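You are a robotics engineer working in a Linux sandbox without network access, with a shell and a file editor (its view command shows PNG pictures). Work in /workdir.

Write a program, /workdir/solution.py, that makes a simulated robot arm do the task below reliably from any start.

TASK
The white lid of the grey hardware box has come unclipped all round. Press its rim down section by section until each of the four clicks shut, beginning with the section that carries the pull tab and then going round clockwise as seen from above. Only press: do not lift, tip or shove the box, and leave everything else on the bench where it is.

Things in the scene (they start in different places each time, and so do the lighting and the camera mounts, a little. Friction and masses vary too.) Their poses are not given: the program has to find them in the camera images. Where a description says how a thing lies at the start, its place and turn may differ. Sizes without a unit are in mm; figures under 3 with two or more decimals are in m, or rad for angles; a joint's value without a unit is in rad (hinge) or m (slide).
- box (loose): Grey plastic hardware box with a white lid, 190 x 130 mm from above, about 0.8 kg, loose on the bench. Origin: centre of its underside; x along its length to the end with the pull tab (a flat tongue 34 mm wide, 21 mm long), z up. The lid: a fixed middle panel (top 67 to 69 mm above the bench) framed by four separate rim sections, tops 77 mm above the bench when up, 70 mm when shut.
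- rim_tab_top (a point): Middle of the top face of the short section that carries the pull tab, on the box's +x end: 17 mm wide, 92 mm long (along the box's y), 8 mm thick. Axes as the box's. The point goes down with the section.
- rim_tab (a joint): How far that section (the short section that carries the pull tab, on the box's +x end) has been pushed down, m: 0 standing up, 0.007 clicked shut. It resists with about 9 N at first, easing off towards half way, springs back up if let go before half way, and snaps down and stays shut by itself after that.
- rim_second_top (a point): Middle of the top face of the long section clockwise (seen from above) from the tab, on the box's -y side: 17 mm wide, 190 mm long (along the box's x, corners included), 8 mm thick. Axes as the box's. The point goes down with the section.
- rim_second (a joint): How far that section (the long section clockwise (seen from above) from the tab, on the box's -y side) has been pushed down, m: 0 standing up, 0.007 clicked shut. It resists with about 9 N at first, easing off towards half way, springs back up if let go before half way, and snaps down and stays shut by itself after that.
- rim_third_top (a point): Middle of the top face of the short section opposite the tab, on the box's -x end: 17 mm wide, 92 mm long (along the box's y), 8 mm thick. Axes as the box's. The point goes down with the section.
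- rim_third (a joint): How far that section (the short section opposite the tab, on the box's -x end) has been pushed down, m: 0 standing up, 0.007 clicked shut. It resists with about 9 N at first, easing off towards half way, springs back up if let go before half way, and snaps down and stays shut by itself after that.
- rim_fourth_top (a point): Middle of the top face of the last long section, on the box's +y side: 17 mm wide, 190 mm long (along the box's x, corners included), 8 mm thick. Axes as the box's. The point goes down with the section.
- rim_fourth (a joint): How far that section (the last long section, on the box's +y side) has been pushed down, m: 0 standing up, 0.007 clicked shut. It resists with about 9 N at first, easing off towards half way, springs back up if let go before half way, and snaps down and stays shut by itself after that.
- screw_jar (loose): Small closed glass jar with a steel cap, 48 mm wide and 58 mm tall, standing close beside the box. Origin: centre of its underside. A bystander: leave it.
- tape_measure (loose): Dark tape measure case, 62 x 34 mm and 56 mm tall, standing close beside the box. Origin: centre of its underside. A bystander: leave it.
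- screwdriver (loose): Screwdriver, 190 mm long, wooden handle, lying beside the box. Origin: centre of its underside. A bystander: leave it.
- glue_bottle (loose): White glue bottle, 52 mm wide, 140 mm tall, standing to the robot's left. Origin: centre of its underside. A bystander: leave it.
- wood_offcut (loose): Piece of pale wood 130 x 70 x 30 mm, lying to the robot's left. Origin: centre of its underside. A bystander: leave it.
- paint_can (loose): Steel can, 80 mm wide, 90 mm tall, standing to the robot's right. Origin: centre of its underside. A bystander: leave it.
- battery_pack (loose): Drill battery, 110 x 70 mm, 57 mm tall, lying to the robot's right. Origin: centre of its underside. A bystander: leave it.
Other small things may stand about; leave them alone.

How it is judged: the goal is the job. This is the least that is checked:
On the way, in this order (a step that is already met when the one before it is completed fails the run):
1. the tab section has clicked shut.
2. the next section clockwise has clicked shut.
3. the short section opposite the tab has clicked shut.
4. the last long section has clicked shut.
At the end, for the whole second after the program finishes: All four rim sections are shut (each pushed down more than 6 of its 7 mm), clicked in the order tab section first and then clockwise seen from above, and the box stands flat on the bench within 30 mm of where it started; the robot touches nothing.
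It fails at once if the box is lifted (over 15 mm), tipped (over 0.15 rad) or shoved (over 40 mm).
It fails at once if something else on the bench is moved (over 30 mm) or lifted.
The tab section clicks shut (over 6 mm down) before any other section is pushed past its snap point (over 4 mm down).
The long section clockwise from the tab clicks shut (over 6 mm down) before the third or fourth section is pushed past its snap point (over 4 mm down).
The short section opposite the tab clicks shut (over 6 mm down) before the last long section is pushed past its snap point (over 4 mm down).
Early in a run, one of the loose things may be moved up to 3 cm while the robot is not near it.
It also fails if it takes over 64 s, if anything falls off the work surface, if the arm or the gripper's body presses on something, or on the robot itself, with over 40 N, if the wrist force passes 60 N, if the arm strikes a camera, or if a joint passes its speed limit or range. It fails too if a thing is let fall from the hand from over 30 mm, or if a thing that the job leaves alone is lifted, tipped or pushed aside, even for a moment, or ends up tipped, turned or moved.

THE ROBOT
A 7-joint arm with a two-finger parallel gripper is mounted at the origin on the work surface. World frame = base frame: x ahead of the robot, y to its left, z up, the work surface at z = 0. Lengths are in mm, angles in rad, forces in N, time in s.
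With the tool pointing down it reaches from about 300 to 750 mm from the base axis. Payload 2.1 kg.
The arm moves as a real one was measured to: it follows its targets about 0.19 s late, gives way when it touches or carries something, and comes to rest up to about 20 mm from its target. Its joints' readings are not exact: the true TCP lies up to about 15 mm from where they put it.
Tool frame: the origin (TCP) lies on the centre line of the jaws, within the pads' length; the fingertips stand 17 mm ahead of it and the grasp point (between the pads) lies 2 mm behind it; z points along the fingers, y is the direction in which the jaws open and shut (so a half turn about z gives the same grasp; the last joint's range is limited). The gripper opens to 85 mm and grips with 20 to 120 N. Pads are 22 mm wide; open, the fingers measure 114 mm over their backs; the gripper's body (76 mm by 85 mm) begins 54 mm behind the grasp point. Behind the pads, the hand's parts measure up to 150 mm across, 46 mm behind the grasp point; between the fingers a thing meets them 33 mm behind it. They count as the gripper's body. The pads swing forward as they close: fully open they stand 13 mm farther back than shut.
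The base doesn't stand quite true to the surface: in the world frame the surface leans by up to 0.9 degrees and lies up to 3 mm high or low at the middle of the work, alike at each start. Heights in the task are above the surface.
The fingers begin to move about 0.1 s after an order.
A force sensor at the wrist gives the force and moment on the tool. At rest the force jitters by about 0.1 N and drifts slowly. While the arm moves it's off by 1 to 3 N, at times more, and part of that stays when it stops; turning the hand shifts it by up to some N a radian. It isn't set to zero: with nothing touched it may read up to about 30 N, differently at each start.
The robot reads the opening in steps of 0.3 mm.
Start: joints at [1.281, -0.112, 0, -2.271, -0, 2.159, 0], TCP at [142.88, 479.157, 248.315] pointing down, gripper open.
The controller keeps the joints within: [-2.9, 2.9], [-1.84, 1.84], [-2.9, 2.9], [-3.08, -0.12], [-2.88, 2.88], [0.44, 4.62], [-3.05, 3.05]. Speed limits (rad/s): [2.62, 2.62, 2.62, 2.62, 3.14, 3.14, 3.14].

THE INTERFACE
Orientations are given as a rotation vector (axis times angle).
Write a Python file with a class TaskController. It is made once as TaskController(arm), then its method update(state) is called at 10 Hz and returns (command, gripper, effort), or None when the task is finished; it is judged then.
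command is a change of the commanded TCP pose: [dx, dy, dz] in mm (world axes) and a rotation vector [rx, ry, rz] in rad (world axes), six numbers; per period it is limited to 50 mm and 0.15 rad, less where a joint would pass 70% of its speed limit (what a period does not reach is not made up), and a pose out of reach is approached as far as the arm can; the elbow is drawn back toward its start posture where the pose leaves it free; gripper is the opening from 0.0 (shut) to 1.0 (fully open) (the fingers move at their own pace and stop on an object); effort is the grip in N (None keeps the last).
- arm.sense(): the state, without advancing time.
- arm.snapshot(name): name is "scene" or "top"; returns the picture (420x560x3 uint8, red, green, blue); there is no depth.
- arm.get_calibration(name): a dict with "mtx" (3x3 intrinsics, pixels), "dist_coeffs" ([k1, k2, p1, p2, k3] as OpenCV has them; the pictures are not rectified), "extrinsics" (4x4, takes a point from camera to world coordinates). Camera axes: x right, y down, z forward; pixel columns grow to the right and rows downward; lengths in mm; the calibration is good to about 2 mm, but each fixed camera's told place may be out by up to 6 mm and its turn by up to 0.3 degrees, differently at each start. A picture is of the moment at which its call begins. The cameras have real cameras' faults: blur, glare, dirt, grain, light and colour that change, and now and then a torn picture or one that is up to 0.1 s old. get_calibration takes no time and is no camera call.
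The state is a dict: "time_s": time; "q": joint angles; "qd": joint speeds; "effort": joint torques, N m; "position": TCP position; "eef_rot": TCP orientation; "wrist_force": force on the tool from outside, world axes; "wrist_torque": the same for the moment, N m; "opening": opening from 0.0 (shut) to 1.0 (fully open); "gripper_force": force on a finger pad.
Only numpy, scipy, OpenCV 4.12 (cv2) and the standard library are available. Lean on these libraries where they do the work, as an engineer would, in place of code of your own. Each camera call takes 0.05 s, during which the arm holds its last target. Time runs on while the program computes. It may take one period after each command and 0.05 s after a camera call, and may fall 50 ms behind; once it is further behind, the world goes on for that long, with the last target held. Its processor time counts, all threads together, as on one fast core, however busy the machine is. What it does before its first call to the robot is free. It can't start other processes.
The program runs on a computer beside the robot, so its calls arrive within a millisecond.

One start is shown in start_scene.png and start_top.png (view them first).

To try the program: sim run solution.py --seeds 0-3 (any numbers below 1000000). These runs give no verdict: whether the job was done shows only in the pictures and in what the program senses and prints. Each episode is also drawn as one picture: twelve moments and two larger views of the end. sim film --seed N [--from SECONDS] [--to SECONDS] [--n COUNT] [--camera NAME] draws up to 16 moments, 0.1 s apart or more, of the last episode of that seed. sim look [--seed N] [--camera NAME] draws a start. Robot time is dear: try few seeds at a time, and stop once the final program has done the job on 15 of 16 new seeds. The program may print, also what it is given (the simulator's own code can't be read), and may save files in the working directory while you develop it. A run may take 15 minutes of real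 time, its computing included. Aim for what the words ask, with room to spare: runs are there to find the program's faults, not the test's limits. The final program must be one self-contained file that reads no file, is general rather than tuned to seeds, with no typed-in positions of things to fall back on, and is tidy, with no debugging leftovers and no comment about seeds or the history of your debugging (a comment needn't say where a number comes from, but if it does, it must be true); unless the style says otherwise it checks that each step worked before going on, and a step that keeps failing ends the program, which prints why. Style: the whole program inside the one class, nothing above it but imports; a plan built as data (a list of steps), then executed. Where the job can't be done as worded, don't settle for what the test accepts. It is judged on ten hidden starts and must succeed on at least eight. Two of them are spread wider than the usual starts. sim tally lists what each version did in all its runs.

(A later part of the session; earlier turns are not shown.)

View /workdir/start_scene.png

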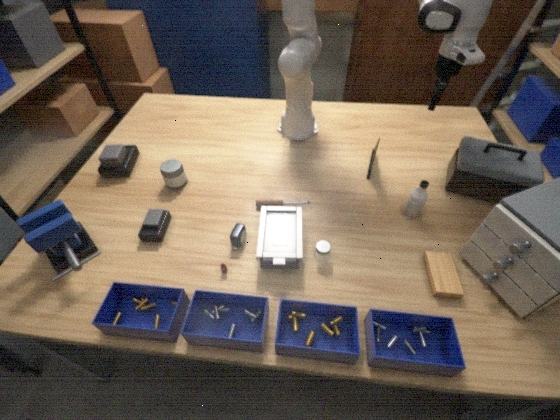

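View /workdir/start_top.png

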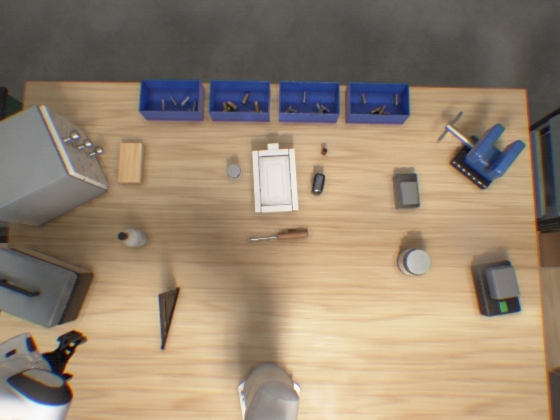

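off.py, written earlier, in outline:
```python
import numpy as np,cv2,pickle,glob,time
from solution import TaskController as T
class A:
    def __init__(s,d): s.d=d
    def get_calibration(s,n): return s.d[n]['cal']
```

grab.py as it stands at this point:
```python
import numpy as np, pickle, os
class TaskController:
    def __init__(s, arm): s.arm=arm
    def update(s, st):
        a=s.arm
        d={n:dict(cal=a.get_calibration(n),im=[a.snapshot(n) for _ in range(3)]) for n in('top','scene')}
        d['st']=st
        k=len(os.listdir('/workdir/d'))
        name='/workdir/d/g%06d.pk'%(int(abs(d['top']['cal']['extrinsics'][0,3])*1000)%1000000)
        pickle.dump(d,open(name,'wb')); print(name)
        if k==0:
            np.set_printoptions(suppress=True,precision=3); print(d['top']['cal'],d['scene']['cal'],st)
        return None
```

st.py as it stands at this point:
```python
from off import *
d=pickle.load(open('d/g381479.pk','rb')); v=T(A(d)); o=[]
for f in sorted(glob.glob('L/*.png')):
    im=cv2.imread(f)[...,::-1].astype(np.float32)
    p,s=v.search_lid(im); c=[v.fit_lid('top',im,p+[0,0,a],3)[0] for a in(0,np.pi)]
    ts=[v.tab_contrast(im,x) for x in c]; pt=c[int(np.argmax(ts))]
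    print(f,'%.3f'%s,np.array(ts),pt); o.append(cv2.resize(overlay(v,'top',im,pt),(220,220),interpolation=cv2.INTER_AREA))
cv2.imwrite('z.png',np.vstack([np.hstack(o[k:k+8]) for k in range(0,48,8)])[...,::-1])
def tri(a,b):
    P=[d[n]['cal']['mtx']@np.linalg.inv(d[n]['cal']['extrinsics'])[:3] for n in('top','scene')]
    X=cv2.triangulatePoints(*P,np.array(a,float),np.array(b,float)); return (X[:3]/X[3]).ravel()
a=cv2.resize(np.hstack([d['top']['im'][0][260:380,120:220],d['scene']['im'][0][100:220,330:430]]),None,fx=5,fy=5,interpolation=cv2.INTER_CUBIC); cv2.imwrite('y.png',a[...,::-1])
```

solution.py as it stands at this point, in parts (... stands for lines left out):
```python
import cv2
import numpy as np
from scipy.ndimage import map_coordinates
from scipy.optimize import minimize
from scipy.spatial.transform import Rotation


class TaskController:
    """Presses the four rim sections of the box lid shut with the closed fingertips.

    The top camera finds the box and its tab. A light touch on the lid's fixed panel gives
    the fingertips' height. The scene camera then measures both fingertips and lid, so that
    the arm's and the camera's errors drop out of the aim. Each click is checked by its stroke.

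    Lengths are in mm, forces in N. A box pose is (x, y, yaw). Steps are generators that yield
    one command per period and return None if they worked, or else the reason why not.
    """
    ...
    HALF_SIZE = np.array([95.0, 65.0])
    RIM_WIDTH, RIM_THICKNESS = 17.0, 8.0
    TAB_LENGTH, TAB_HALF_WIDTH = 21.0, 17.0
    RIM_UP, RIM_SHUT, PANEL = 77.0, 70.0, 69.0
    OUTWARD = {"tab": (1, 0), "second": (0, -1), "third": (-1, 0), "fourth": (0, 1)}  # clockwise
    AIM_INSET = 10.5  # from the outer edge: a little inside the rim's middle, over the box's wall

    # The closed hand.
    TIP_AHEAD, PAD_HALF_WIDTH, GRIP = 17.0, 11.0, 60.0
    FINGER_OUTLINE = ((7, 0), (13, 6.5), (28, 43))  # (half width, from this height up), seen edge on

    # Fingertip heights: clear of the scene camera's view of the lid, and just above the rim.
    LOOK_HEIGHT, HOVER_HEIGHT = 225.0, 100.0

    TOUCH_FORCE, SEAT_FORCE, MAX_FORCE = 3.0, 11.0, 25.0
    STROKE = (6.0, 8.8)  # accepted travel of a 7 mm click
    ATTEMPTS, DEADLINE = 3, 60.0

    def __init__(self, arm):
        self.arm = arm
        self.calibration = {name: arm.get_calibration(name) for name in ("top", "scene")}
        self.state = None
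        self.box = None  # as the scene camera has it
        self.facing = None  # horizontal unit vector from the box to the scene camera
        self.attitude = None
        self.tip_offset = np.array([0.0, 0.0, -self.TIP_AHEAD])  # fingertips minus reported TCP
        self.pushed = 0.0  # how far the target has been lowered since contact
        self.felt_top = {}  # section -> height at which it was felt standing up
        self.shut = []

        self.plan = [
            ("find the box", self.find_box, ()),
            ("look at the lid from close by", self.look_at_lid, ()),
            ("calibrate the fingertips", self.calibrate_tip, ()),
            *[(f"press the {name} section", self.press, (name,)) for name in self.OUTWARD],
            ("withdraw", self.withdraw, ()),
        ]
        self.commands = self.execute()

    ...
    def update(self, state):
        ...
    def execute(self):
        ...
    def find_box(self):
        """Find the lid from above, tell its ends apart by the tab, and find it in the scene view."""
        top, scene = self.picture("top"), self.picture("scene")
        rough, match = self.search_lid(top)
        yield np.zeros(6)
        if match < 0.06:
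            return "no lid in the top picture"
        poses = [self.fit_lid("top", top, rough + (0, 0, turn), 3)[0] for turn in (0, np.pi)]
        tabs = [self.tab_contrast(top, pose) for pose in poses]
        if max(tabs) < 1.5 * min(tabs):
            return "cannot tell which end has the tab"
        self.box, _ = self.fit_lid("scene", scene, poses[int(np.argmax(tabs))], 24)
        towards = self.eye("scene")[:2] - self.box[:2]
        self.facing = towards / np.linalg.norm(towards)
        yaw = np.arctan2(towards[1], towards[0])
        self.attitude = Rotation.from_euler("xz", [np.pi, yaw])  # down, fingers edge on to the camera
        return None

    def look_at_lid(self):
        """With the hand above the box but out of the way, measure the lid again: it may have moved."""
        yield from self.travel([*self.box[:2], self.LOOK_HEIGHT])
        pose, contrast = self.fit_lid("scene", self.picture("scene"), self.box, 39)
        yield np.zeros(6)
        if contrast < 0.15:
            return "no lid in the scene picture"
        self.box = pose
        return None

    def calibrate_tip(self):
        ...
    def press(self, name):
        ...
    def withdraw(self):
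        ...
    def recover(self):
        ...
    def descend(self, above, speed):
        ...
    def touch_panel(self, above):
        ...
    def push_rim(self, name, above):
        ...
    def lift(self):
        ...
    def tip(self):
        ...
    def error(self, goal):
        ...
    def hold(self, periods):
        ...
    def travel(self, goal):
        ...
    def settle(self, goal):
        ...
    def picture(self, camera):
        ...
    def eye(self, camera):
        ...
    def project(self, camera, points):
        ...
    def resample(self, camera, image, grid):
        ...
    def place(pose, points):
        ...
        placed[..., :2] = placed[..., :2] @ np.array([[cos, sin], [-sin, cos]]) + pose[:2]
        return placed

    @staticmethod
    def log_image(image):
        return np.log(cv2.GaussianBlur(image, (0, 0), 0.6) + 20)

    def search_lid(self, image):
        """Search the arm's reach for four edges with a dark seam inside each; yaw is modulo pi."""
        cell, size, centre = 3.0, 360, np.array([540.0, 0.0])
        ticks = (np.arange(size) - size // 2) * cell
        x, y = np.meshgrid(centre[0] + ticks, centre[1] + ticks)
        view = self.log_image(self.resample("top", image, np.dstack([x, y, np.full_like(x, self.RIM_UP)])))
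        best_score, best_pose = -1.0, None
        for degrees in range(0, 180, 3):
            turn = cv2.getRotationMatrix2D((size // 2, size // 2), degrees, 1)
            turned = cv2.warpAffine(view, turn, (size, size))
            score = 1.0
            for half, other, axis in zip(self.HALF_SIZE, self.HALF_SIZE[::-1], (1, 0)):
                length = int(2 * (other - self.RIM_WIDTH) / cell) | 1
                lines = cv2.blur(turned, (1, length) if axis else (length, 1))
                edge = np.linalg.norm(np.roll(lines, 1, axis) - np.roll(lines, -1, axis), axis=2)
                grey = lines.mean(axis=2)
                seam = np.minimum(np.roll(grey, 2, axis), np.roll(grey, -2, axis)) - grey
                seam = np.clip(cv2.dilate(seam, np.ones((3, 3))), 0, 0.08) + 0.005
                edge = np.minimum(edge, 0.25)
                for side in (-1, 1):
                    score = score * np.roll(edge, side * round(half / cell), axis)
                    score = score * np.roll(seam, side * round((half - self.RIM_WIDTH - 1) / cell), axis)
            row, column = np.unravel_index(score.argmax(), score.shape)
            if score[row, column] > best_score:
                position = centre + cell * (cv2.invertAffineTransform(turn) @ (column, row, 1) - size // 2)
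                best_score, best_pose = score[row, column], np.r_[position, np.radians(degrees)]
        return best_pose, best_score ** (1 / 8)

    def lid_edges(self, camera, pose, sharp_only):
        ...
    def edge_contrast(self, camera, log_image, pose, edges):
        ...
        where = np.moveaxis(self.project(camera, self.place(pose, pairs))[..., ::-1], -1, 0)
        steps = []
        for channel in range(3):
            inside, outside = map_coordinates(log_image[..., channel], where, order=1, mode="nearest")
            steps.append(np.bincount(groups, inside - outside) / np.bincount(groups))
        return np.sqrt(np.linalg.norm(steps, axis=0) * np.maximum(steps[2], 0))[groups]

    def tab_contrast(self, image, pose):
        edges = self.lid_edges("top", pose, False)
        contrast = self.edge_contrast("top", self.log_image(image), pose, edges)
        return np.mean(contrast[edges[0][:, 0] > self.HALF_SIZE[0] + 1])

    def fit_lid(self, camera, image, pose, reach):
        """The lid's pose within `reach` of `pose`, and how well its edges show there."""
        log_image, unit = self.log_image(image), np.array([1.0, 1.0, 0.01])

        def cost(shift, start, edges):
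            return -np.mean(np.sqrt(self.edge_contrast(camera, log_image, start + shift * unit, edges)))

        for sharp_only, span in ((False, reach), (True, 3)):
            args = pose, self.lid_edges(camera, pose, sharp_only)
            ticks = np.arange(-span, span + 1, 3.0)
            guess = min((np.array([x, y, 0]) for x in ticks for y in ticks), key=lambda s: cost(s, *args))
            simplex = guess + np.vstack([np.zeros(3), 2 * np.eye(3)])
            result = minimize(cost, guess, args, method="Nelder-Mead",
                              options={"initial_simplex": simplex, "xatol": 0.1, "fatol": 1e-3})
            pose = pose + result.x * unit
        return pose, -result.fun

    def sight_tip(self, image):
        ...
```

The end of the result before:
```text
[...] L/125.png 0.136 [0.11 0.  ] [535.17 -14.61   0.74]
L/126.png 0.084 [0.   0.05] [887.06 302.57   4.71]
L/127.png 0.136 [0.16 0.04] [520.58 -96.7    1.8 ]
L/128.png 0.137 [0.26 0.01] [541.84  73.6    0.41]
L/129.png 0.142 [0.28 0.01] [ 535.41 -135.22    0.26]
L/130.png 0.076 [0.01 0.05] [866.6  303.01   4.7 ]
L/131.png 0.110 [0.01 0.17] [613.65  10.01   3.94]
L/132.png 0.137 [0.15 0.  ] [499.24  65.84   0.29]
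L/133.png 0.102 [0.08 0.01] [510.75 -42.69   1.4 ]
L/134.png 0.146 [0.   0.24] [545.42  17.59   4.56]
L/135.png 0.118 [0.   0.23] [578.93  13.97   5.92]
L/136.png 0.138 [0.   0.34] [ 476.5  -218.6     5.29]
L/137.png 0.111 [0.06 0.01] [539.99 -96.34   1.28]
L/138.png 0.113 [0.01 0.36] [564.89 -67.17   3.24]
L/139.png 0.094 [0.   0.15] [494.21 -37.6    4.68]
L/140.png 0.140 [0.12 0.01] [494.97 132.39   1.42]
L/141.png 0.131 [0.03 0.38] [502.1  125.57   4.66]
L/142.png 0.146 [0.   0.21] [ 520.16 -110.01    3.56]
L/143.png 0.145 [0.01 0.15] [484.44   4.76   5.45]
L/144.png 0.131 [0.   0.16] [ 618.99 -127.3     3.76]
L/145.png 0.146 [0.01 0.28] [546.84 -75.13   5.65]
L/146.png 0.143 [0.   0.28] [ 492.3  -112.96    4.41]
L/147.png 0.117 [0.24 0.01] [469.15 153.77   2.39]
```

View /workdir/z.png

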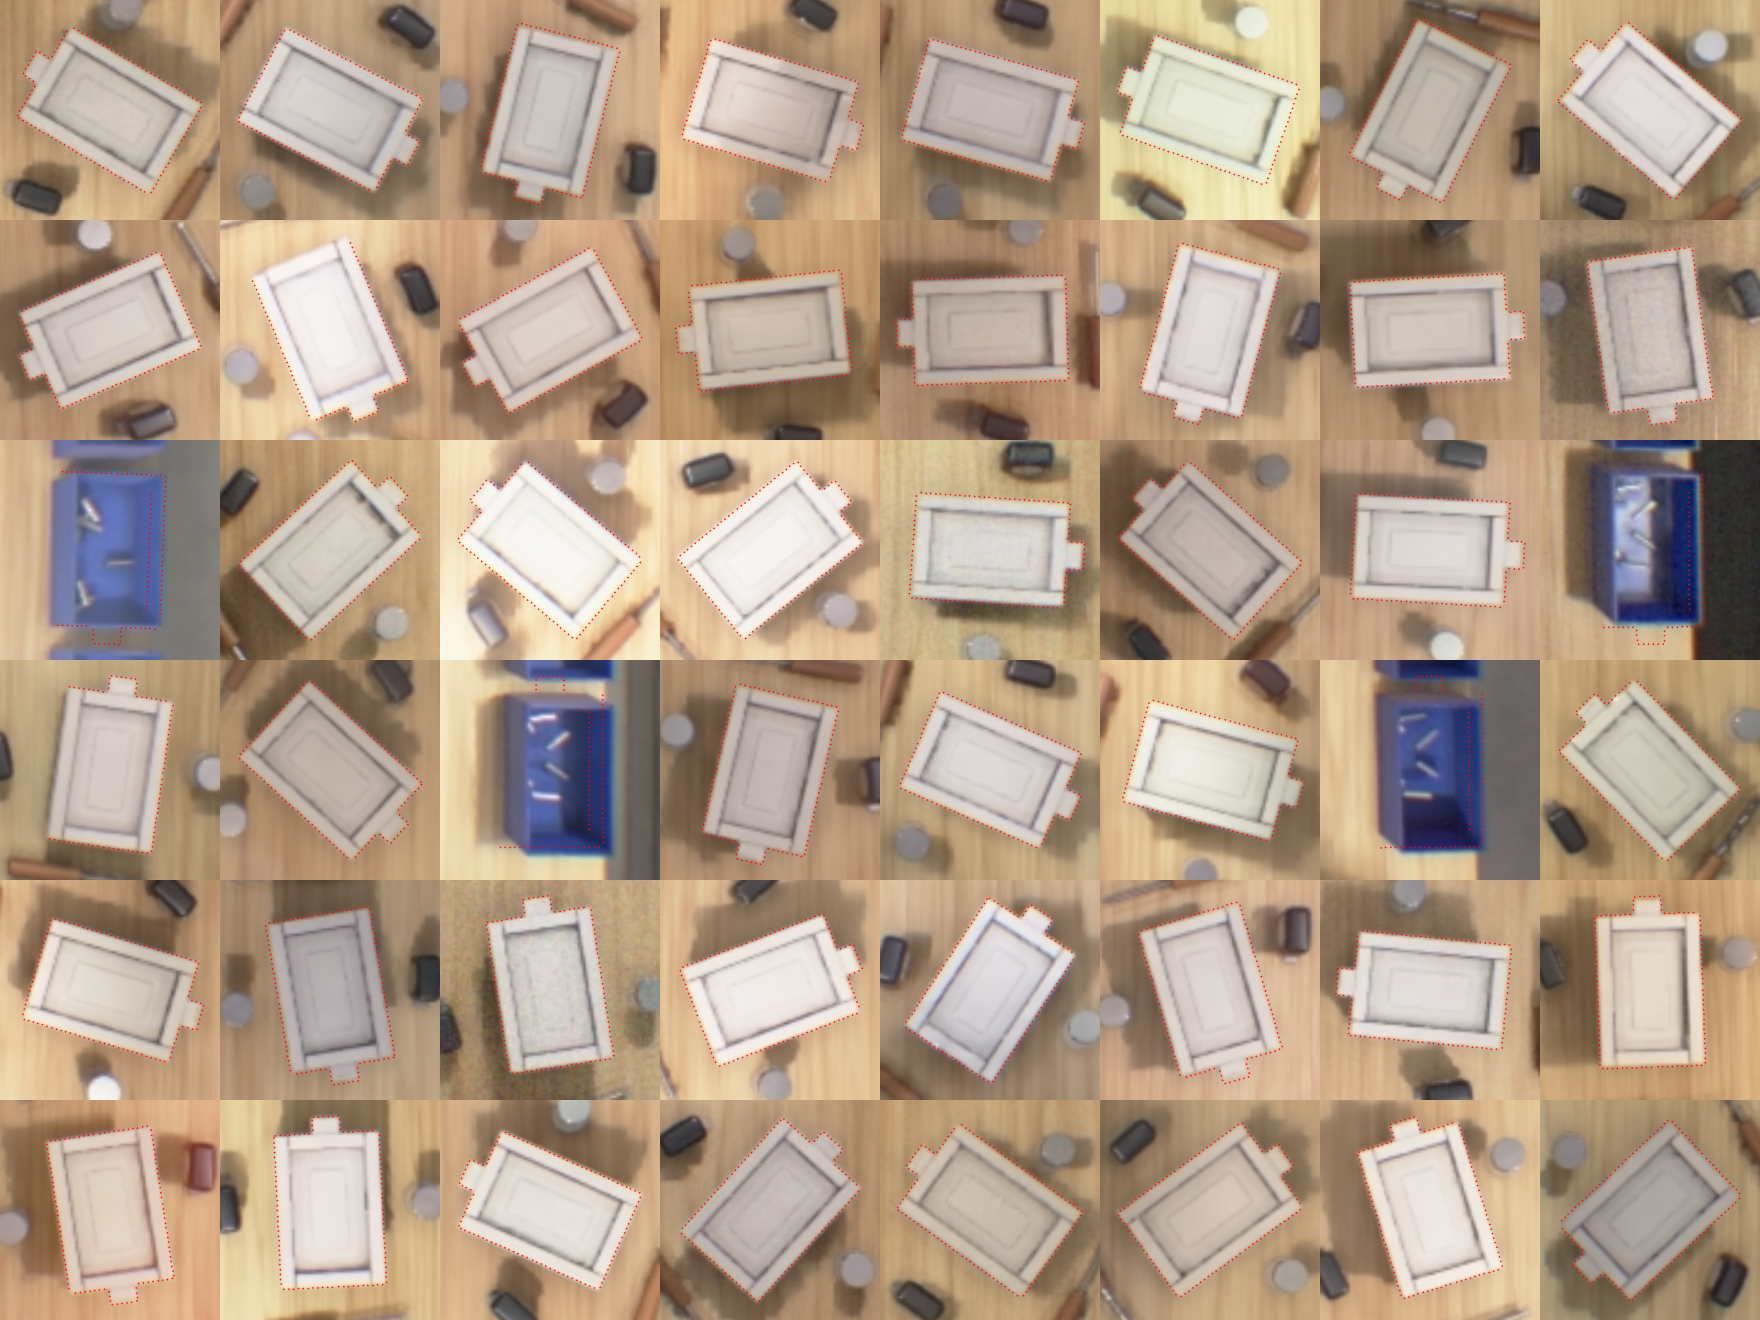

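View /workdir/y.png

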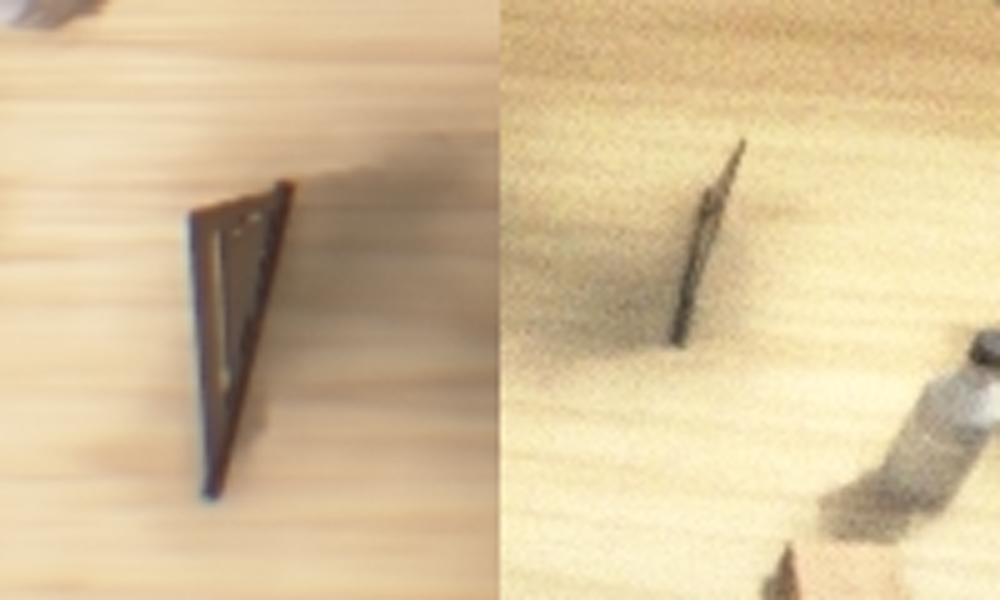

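```bash
cd /workdir; python3 - <<'E'
from off import *
d=pickle.load(open('d/g381479.pk','rb'))
P=[d[n]['cal']['mtx']@np.linalg.inv(d[n]['cal']['extrinsics'])[:3] for n in('top','scene')]
X=cv2.triangulatePoints(*P,np.array([158.,303]),np.array([378.6,128])); print((X[:3]/X[3]).ravel())
I=[cv2.resize(cv2.imread(f'L/{i}.png')[60:300,100:460],None,fx=2.4,fy=2.4,interpolation=cv2.INTER_CUBIC) for i in(116,123,126,130)]
cv2.imwrite('z.png',np.vstack([np.hstack(I[:2]),np.hstack(I[2:])]))
E
```

View /workdir/z.png

```text
[298.81 287.14 202.27]
```

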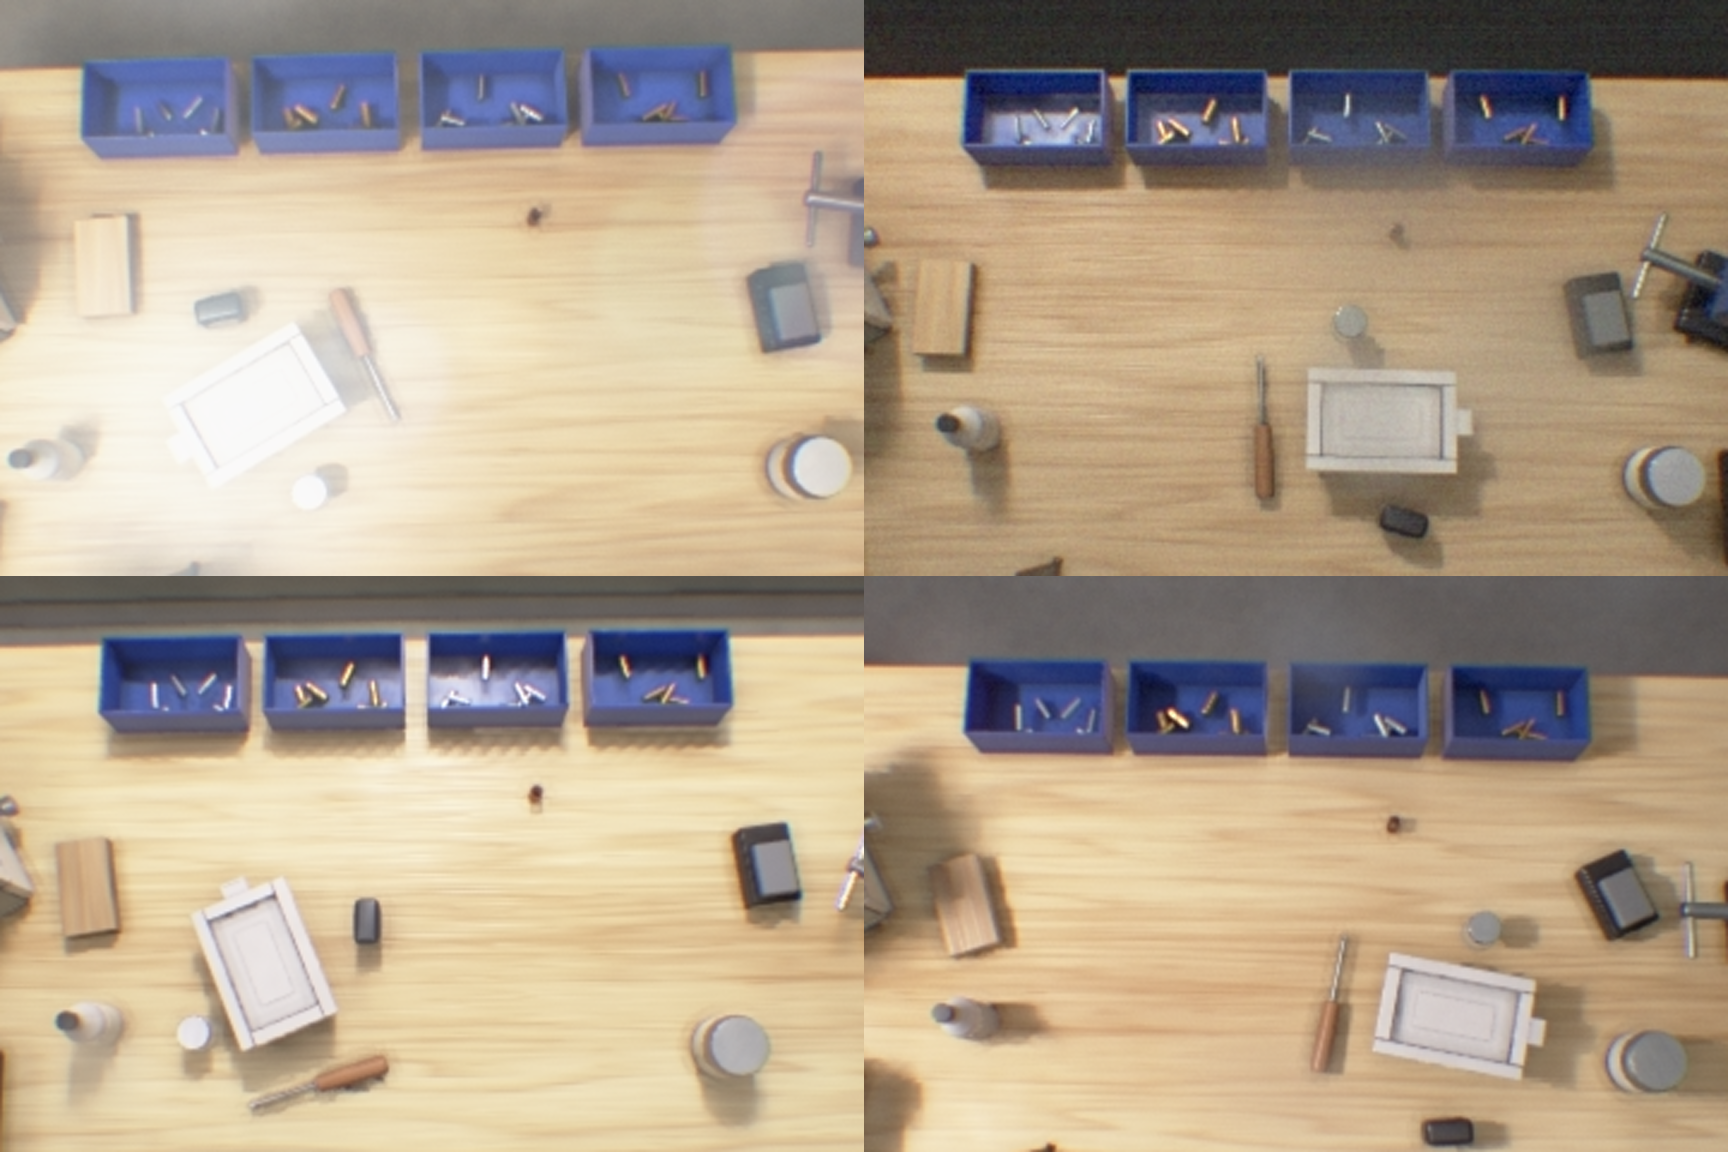

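```bash
cd /workdir; python3 - <<'E'
s=open('solution.py').read()
s=s.replace('''"""Search the arm's reach for four edges with a dark seam inside each; yaw is modulo pi."""''','''"""Search the arm's reach for a pale patch within four edges, a dark seam inside each.

        Returns the pose, its yaw modulo pi, and the strength of these features.
        """''')
s=s.replace("""        best_score, best_pose = -1.0, None
""","""        white = cv2.blur(view.min(axis=2), (25, 25))
        allowed = (white > np.median(white)) & (np.hypot(x, y) > self.REACH[0]) & (np.hypot(x, y) < self.REACH[1])
        best_score, best_pose = -1.0, None
""").replace("""            score = 1.0
""","""            score = cv2.warpAffine(allowed.astype(np.float32), turn, (size, size))
""").replace("edge = np.minimum(edge, 0.25)","edge = np.minimum(cv2.dilate(edge, np.ones((3, 3))), 0.25)")
s=s.replace("""    # Fingertip heights: clear of the scene camera's view of the lid, and just above the rim.
    LOOK_HEIGHT, HOVER_HEIGHT = 225.0, 100.0
""","""    # Fingertip heights: over the things on the bench, out of the camera's view of the lid, over the rim.
    CRUISE_HEIGHT, LOOK_HEIGHT, HOVER_HEIGHT = 320.0, 225.0, 100.0
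    REACH = (300.0, 750.0)
""")
s=s.replace("""            ("look at the lid from""","""            ("move over the box", self.approach, ()),
            ("look at the lid from""")
s=s.replace('''    def look_at_lid(self):''','''    def approach(self):
        """Rise, then cross the bench well above whatever stands on it."""
        yield from self.travel([*self.tip()[:2], self.CRUISE_HEIGHT], turn=False)
        yield from self.travel([*self.box[:2], self.CRUISE_HEIGHT])
        return None if np.linalg.norm(self.tip()[:2] - self.box[:2]) < 50 else "the box is out of reach"

    def look_at_lid(self):''').replace("self.CRUISE_HEIGHT], turn=False)","self.CRUISE_HEIGHT])")
s=s.replace("if match < 0.06:","if match < 0.025:").replace("contrast < 0.15","contrast < 0.11")
s=s.replace("""        poses = [self.fit_lid("top", top, rough + (0, 0, turn), 3)[0] for turn in (0, np.pi)]
""","""        poses = [self.fit_lid("top", top, rough + (0, 0, turn), 6)[0] for turn in (0, np.pi)]
""")
open('solution.py','w').write(s)
E
sed -i 's/p+\[0,0,a\],3)/p+[0,0,a],6)/' st.py off.py; python3 st.py | awk '{printf "%s | ", $0} NR%2==0{print ""}'
mkdir -p S; for s in $(seq 100 147); do p=$(sim look --seed $s --camera scene | awk '{print $2}'); mv $p S/$s.png; done
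python3 - <<'E'
import cv2,numpy as np,pickle
I=[cv2.putText(cv2.imread(f'S/{i}.png')[130:300,170:400].copy(),str(i),(3,15),0,.5,(0,0,255)) for i in range(100,148)]
a=np.vstack([np.hstack(I[k:k+8]) for k in range(0,48,8)])
r=[]
for i in(401178,360799,373998):
    d=pickle.load(open(f'e/{i}.pk','rb')); p=[x for x in d['pics'] if x[0]=='scene']; r+=[p[0][1][100:270,300:530,::-1],p[-1][1][100:270,300:530,::-1]]
cv2.imwrite('y.png',np.vstack([a,np.hstack(r+[0*r[0]]*2)]))
E
```

View /workdir/y.png

```text
L/100.png 0.138 [0.02 0.17] [615.66 -62.32   3.67] | L/101.png 0.143 [0.28 0.  ] [648.38  49.96   0.48] | 
L/102.png 0.119 [0.3  0.04] [511.24 108.79   1.82] | L/103.png 0.140 [0.12 0.  ] [550.02  38.05   0.29] | 
L/104.png 0.141 [0.23 0.  ] [613.31 151.48   0.27] | L/105.png 0.114 [0.04 0.32] [542.57 144.8    3.48] | 
L/106.png 0.106 [0.18 0.02] [ 568.58 -174.16    2.04] | L/107.png 0.116 [0.01 0.13] [ 546.66 -120.95    3.85] | 
L/108.png 0.146 [0.38 0.01] [591.1   25.09   2.73] | L/109.png 0.138 [0.26 0.  ] [548.09 223.89   1.17] | 
L/110.png 0.141 [0.37 0.01] [579.37  68.66   2.64] | L/111.png 0.114 [0.15 0.  ] [ 553.11 -136.2     3.03] | 
L/112.png 0.132 [0.04 0.31] [529.97  96.02   3.11] | L/113.png 0.109 [0.19 0.02] [ 575.05 -187.14    1.83] | 
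L/114.png 0.136 [0.   0.18] [ 626.67 -147.29    6.23] | L/115.png 0.143 [0.19 0.  ] [531.01 -73.68   1.43] | 
L/116.png 0.050 [0.01 0.01] [ 427.49 -521.24    2.54] | L/117.png 0.129 [0.01 0.15] [ 531.66 -110.18    5.54] | 
L/118.png 0.096 [0.05 0.15] [492.16 197.9    3.84] | L/119.png 0.143 [0.   0.22] [573.19 -55.95   5.6 ] | 
L/120.png 0.095 [0.29 0.  ] [ 597.12 -160.07    0.07] | L/121.png 0.130 [0.09 0.36] [490.86 -12.53   3.87] | 
L/122.png 0.125 [0.1  0.01] [536.95   9.06   0.06] | L/123.png 0.092 [0.01 0.11] [ 482.09 -132.04    4.68] | 
L/124.png 0.130 [0.02 0.17] [656.74  82.16   4.86] | L/125.png 0.144 [0.11 0.  ] [535.16 -14.61   0.74] | 
L/126.png 0.086 [0.07 0.  ] [527.22 183.     0.39] | L/127.png 0.144 [0.16 0.04] [520.58 -96.7    1.8 ] | 
L/128.png 0.139 [0.26 0.01] [541.84  73.6    0.41] | L/129.png 0.145 [0.28 0.01] [ 535.41 -135.22    0.26] | 
L/130.png 0.087 [0.   0.24] [ 457.27 -221.05    4.5 ] | L/131.png 0.110 [0.01 0.17] [613.65  10.01   3.94] | 
L/132.png 0.144 [0.15 0.  ] [499.28  65.82   0.29] | L/133.png 0.109 [0.08 0.01] [510.75 -42.69   1.4 ] | 
L/134.png 0.146 [0.   0.24] [545.42  17.59   4.56] | L/135.png 0.118 [0.   0.23] [578.93  13.97   5.92] | 
L/136.png 0.138 [0.   0.34] [ 476.5  -218.6     5.29] | L/137.png 0.123 [0.06 0.01] [540.01 -96.32   1.28] | 
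L/138.png 0.116 [0.01 0.36] [564.89 -67.17   3.24] | L/139.png 0.099 [0.   0.15] [494.19 -37.59   4.68] | 
L/140.png 0.141 [0.12 0.01] [494.97 132.39   1.42] | L/141.png 0.132 [0.03 0.38] [502.1  125.57   4.66] | 
L/142.png 0.146 [0.   0.21] [ 520.16 -110.01    3.56] | L/143.png 0.146 [0.01 0.15] [484.36   4.8    5.45] | 
L/144.png 0.138 [0.   0.16] [ 618.99 -127.3     3.76] | L/145.png 0.146 [0.01 0.28] [546.84 -75.13   5.65] | 
L/146.png 0.143 [0.   0.28] [ 492.3  -112.96    4.41] | L/147.png 0.125 [0.24 0.01] [469.15 153.77   2.39] |
```

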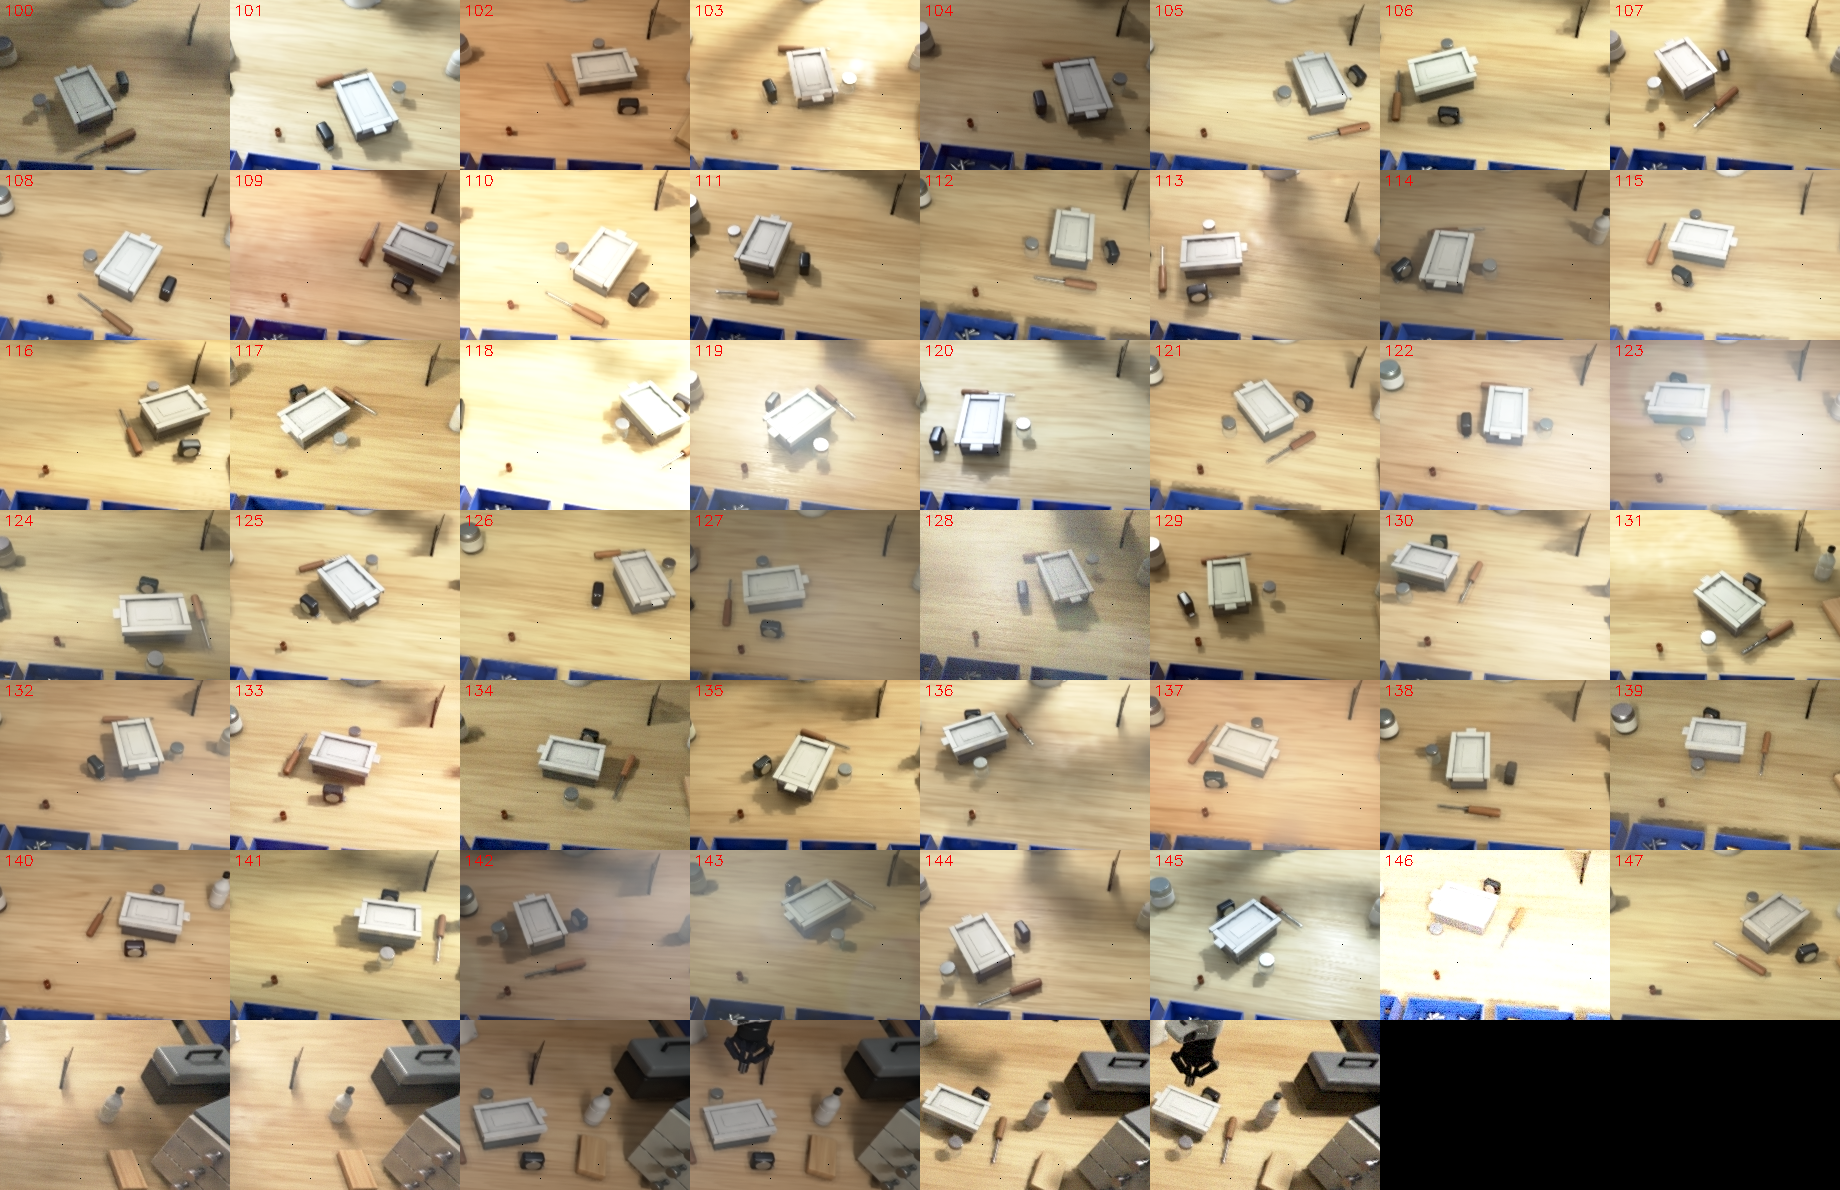

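```bash
cd /workdir; mv d d0; mkdir d; for s in 103 116 118-119 123 126 128 130 143 146; do sim run grab.py --seeds $s | grep -E "^seed|/d/g" | tr '\n' ' '; echo; done; python3 off.py | head -10
```

View /workdir/z.png

```text
seed 103: ran (1.6 s)     /workdir/d/g384635.pk 
seed 116: ran (1.6 s)     /workdir/d/g402725.pk 
seed 118: ran (1.6 s)     /workdir/d/g379250.pk seed 119: ran (1.6 s)     /workdir/d/g400781.pk 
seed 123: ran (1.6 s)     /workdir/d/g381014.pk 
seed 126: ran (1.6 s)     /workdir/d/g380938.pk 
seed 128: ran (1.6 s)     /workdir/d/g402883.pk 
seed 130: ran (1.6 s)     /workdir/d/g376118.pk 
seed 143: ran (1.6 s)     /workdir/d/g404273.pk 
seed 146: ran (1.6 s)     /workdir/d/g368354.pk 
d/g368354.pk 0.138 [0.01 0.31] [ 495.59 -112.48    4.42] 0.16 bad 0.04 [3.07 0.26 1.2 ] [0.18 0.2  0.01] 0.19
d/g376118.pk 0.130 [0.   0.28] [ 469.45 -229.3     4.53] 0.34 bad 0.11 [-3.1  -1.81  1.2 ] [0.03 0.04 0.  ] 0.19
d/g379250.pk 0.113 [0.03 0.16] [473.66 234.28   3.82] 0.29 bad 0.04 [ 1.14 -4.9   0.68] [0.04 0.05 0.  ] 0.19
d/g380938.pk 0.130 [0.08 0.  ] [503.33 195.     0.38] 0.40 bad 0.06 [ 0.64 11.07 -0.03] [0.1  0.03 0.  ] 0.19
d/g381014.pk 0.132 [0.01 0.14] [ 476.29 -128.66    4.69] 0.28 bad 0.08 [-2.92 -2.61  0.31] [0.05 0.05 0.  ] 0.18
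d/g384635.pk 0.140 [0.12 0.  ] [522.65  48.25   0.28] 0.38 bad 0.05 [  5.36 -15.03  -0.69] [0.19 0.05 0.  ] 0.17
d/g400781.pk 0.139 [0.  0.2] [561.91 -23.85   5.6 ] 0.31 bad 0.06 [ -3.14 -10.04   0.66] [0.03 0.05 0.  ] 0.19
d/g402725.pk 0.059 [0. 0.] [ 353.09 -495.44    3.17] 0.15 bad 0.05 [ 28.82 -37.95  -8.33] [49.67 58.79  0.14] 0.20
d/g402883.pk 0.146 [0.28 0.01] [515.15  79.09   0.41] 0.36 bad 0.05 [ 3.91  5.32 -0.5 ] [0.03 0.04 0.  ] 0.19
d/g404273.pk 0.146 [0.01 0.15] [474.68  37.01   5.43] 0.34 bad 0.05 [ 8.92 -3.39  0.7 ] [0.06 0.07 0.  ] 0.19
```

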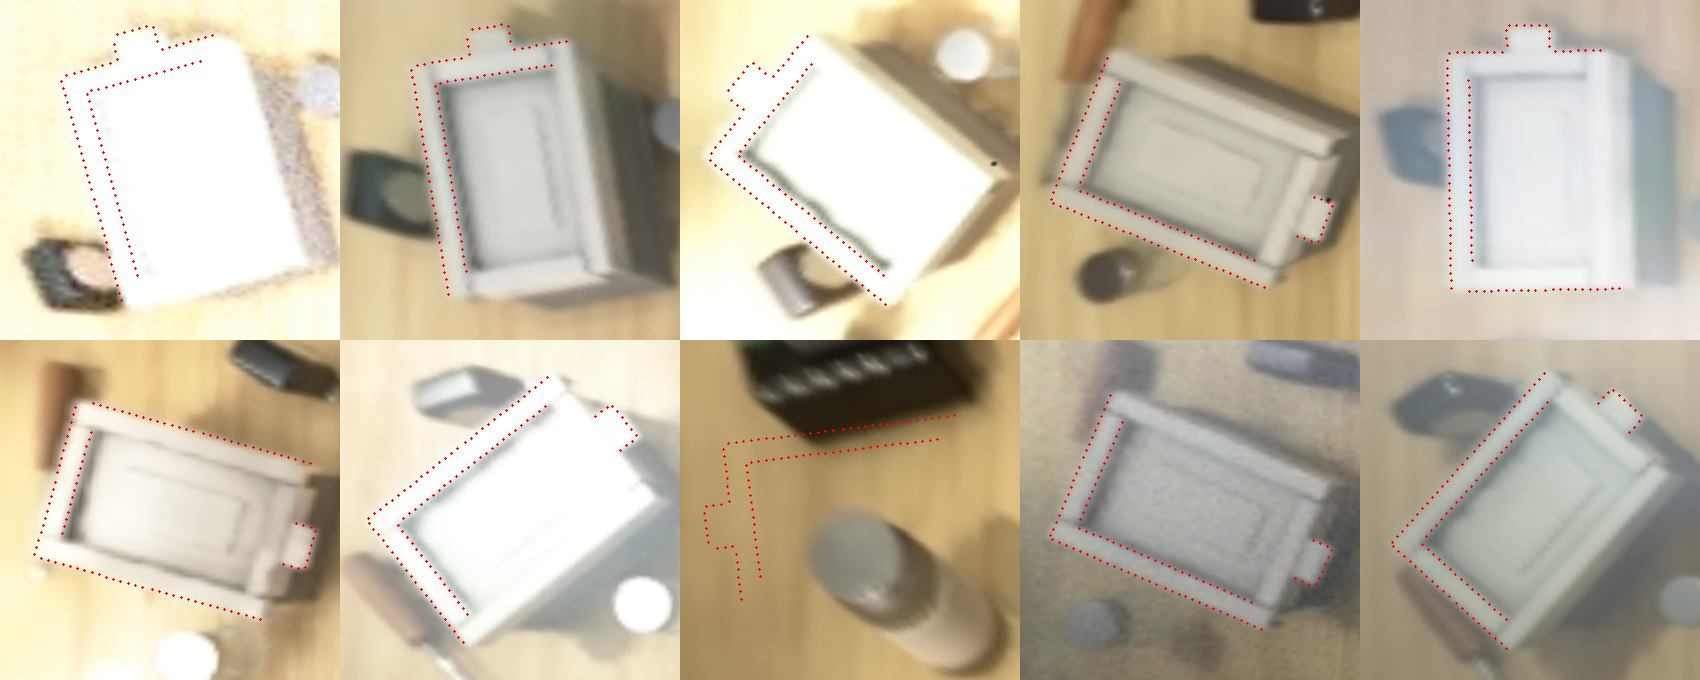

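```bash
cd /workdir; mv d0/* d/; python3 - <<'E'
s=open('solution.py').read()
a=s.index('        """Find the lid from above'); b=s.index('        towards = self.eye')
s=s[:a]+'''        """Find the lid and tell its ends apart by the tab. Glare may blind either camera."""
        images = {camera: self.picture(camera) for camera in self.calibration}
        guesses = [self.search_lid(camera, image) for camera, image in images.items()]
        contrast, ends = max((self.check_guess(images, guess) for guess in guesses), key=lambda c: c[0])
        yield np.zeros(6)
        if contrast < 0.2:
            return "no lid in the pictures"
        (other_tab, _), (tab, pose) = sorted(ends, key=lambda end: end[0])
        if tab < 1.3 * other_tab:
            return "cannot tell which end has the tab"
        self.box = pose
'''+s[b:]
s=s.replace("def search_lid(self, image):","def search_lid(self, camera, image):").replace('self.resample("top", image','self.resample(camera, image')
s=s.replace('''a dark seam inside each.

        Returns the pose, its yaw modulo pi, and the strength of these features.
        """''','''a dark seam inside each."""''').replace("return best_pose, best_score ** (1 / 8)","return best_pose  # its yaw is known only modulo pi")
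a=s.index('    def tab_contrast'); b=s.index('    def fit_lid')
s=s[:a]+'''    def tab_contrast(self, camera, image, pose):
        edges = self.lid_edges(camera, pose, False)
        contrast = self.edge_contrast(camera, self.log_image(image), pose, edges)
        return np.mean(np.sqrt(contrast[edges[0][:, 0] > self.HALF_SIZE[0] + 1]))

    def check_guess(self, images, guess):
        """Fit a guess, either way round, in both pictures.

        Returns the best mean edge contrast, and for each way round (tab contrast, scene pose).
        """
        best, ends = 0.0, []
        for turn in (0, np.pi):
            fits = {camera: self.fit_lid(camera, image, guess + (0, 0, turn), 27) for camera, image in images.items()}
            best = max(best, np.mean([contrast for _, contrast in fits.values()]))
            tab = np.mean([self.tab_contrast(camera, images[camera], pose) for camera, (pose, _) in fits.items()])
            ends.append((tab, fits["scene"][0]))
        return best, ends

'''+s[b:]
s=s.replace("The top camera finds the box and its tab.","Both cameras look for the box and its tab.")
open('solution.py','w').write(s)
E
cat > off2.py <<'E'
from off import *
rng=np.random.default_rng(0)
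for f in sorted(glob.glob('d/*.pk')):
    d=pickle.load(open(f,'rb')); v=T(A(d)); im={n:np.median(d[n]['im'],0).astype(np.float32) for n in('top','scene')}
    t=time.process_time(); g=[v.search_lid(n,im[n]) for n in im]; c=[v.check_guess(im,x) for x in g]; t=time.process_time()-t
    b=max(c,key=lambda c:c[0]); e=sorted(b[1],key=lambda e:e[0])
    per=[[v.tab_contrast(n,im[n],v.fit_lid(n,im[n],x[1],27)[0]) for n in im] for x in e]
    print(f,g[0],g[1],np.array([x[0] for x in c]),'tab',np.array([x[0] for x in e]),np.array(per).T.ravel(),e[1][1],'%.1f'%t)
E
python3 off2.py
```

```text
d/g360799.pk [522.39 181.63   1.83] [526.63 188.98   1.83] [0.41 0.41] tab [0.06 0.31] [0.08 0.31 0.05 0.32] [522.88 188.21   1.84] 2.6
d/g364097.pk [522.02  18.26   0.42] [545.24  16.14   0.47] [0.4 0.4] tab [0.07 0.27] [0.08 0.39 0.06 0.15] [534.54  12.81   3.58] 2.5
d/g365173.pk [607.88 114.55   2.36] [610.   116.67   2.36] [0.45 0.45] tab [0.07 0.38] [0.   0.46 0.14 0.3 ] [607.67 115.85   2.37] 2.3
d/g368354.pk [ 497.21 -112.27    1.26] [ 419.92 -505.49    0.84] [0.34 0.12] tab [0.04 0.38] [0.04 0.55 0.03 0.22] [ 498.49 -112.29    4.44] 2.5
d/g373998.pk [461.52 163.01   1.15] [471.42 156.16   1.1 ] [0.41 0.41] tab [0.12 0.44] [0.21 0.56 0.05 0.33] [461.68 159.6    4.32] 2.3
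d/g374490.pk [ 525.93 -234.37    2.62] [ 527.83 -225.07    2.62] [0.41 0.41] tab [0.05 0.48] [0.03 0.44 0.06 0.52] [ 523.56 -230.41    5.77] 2.4
d/g375558.pk [620.38  33.82   2.83] [596.1   47.09   2.88] [0.49 0.49] tab [0.04 0.46] [0.06 0.29 0.02 0.64] [617.25  39.61   5.99] 2.2
d/g376118.pk [ 469.56 -230.39    1.36] [ 473.12 -228.08    1.36] [0.39 0.39] tab [0.01 0.4 ] [0.   0.53 0.03 0.26] [ 466.31 -231.11    4.55] 2.4
d/g379250.pk [473.01 235.27   0.68] [512.34 272.85   2.2 ] [0.34 0.13] tab [0.07 0.29] [0.12 0.38 0.02 0.19] [474.79 229.39   3.83] 2.5
d/g380938.pk [503.73 194.95   0.37] [514.51 208.73   0.37] [0.41 0.41] tab [0.02 0.41] [0.01 0.29 0.03 0.52] [503.99 206.06   0.38] 2.5
d/g381014.pk [ 477.   -129.      1.57] [ 480.   -132.      1.57] [0.35 0.35] tab [0.04 0.34] [0.07 0.37 0.   0.3 ] [ 473.35 -131.21    4.7 ] 2.6
d/g381479.pk [522.49 -96.7    1.94] [517.45 -95.65   1.88] [0.4 0.4] tab [0.14 0.45] [0.07 0.54 0.21 0.35] [511.57 -98.14   5.08] 2.5
d/g384635.pk [523.9   48.49   0.26] [533.58  35.55   0.26] [0.41 0.41] tab [0.02 0.45] [0.01 0.35 0.03 0.56] [528.02  33.21   0.27] 2.5
d/g388592.pk [ 615.79 -108.61    0.84] [625.83 -97.47   0.84] [0.44 0.44] tab [0.05 0.45] [0.06 0.36 0.04 0.53] [ 621.9  -102.99    0.84] 2.6
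d/g396025.pk [527.92 113.6    2.2 ] [558.79  91.53   2.2 ] [0.43 0.43] tab [0.01 0.4 ] [0.02 0.48 0.01 0.32] [539.34 115.42   2.23] 2.5
d/g400781.pk [561.87 -25.43   2.46] [562.76 -33.87   2.46] [0.38 0.38] tab [0.01 0.38] [0.01 0.44 0.02 0.32] [558.78 -33.92   5.62] 2.7
d/g401178.pk [ 571.63 -134.36    0.21] [ 588.61 -127.68    0.21] [0.54 0.54] tab [0.06 0.58] [0.08 0.55 0.03 0.61] [ 579.58 -130.51    0.21] 2.6
d/g402725.pk [ 352.73 -496.48    0.05] [498.28 194.23   2.04] [0.13 0.3 ] tab [0.04 0.24] [0.06 0.14 0.03 0.35] [492.8  202.28   2.08] 2.7
d/g402883.pk [515.28  77.66   0.42] [528.43  88.75   0.37] [0.41 0.41] tab [0.09 0.5 ] [0.08 0.53 0.11 0.48] [519.03  84.43   0.41] 2.5
d/g404273.pk [475.99  35.22   2.3 ] [486.48  32.54   2.3 ] [0.42 0.42] tab [0.04 0.35] [0.04 0.39 0.04 0.32] [483.56  33.61   5.45] 2.5
```

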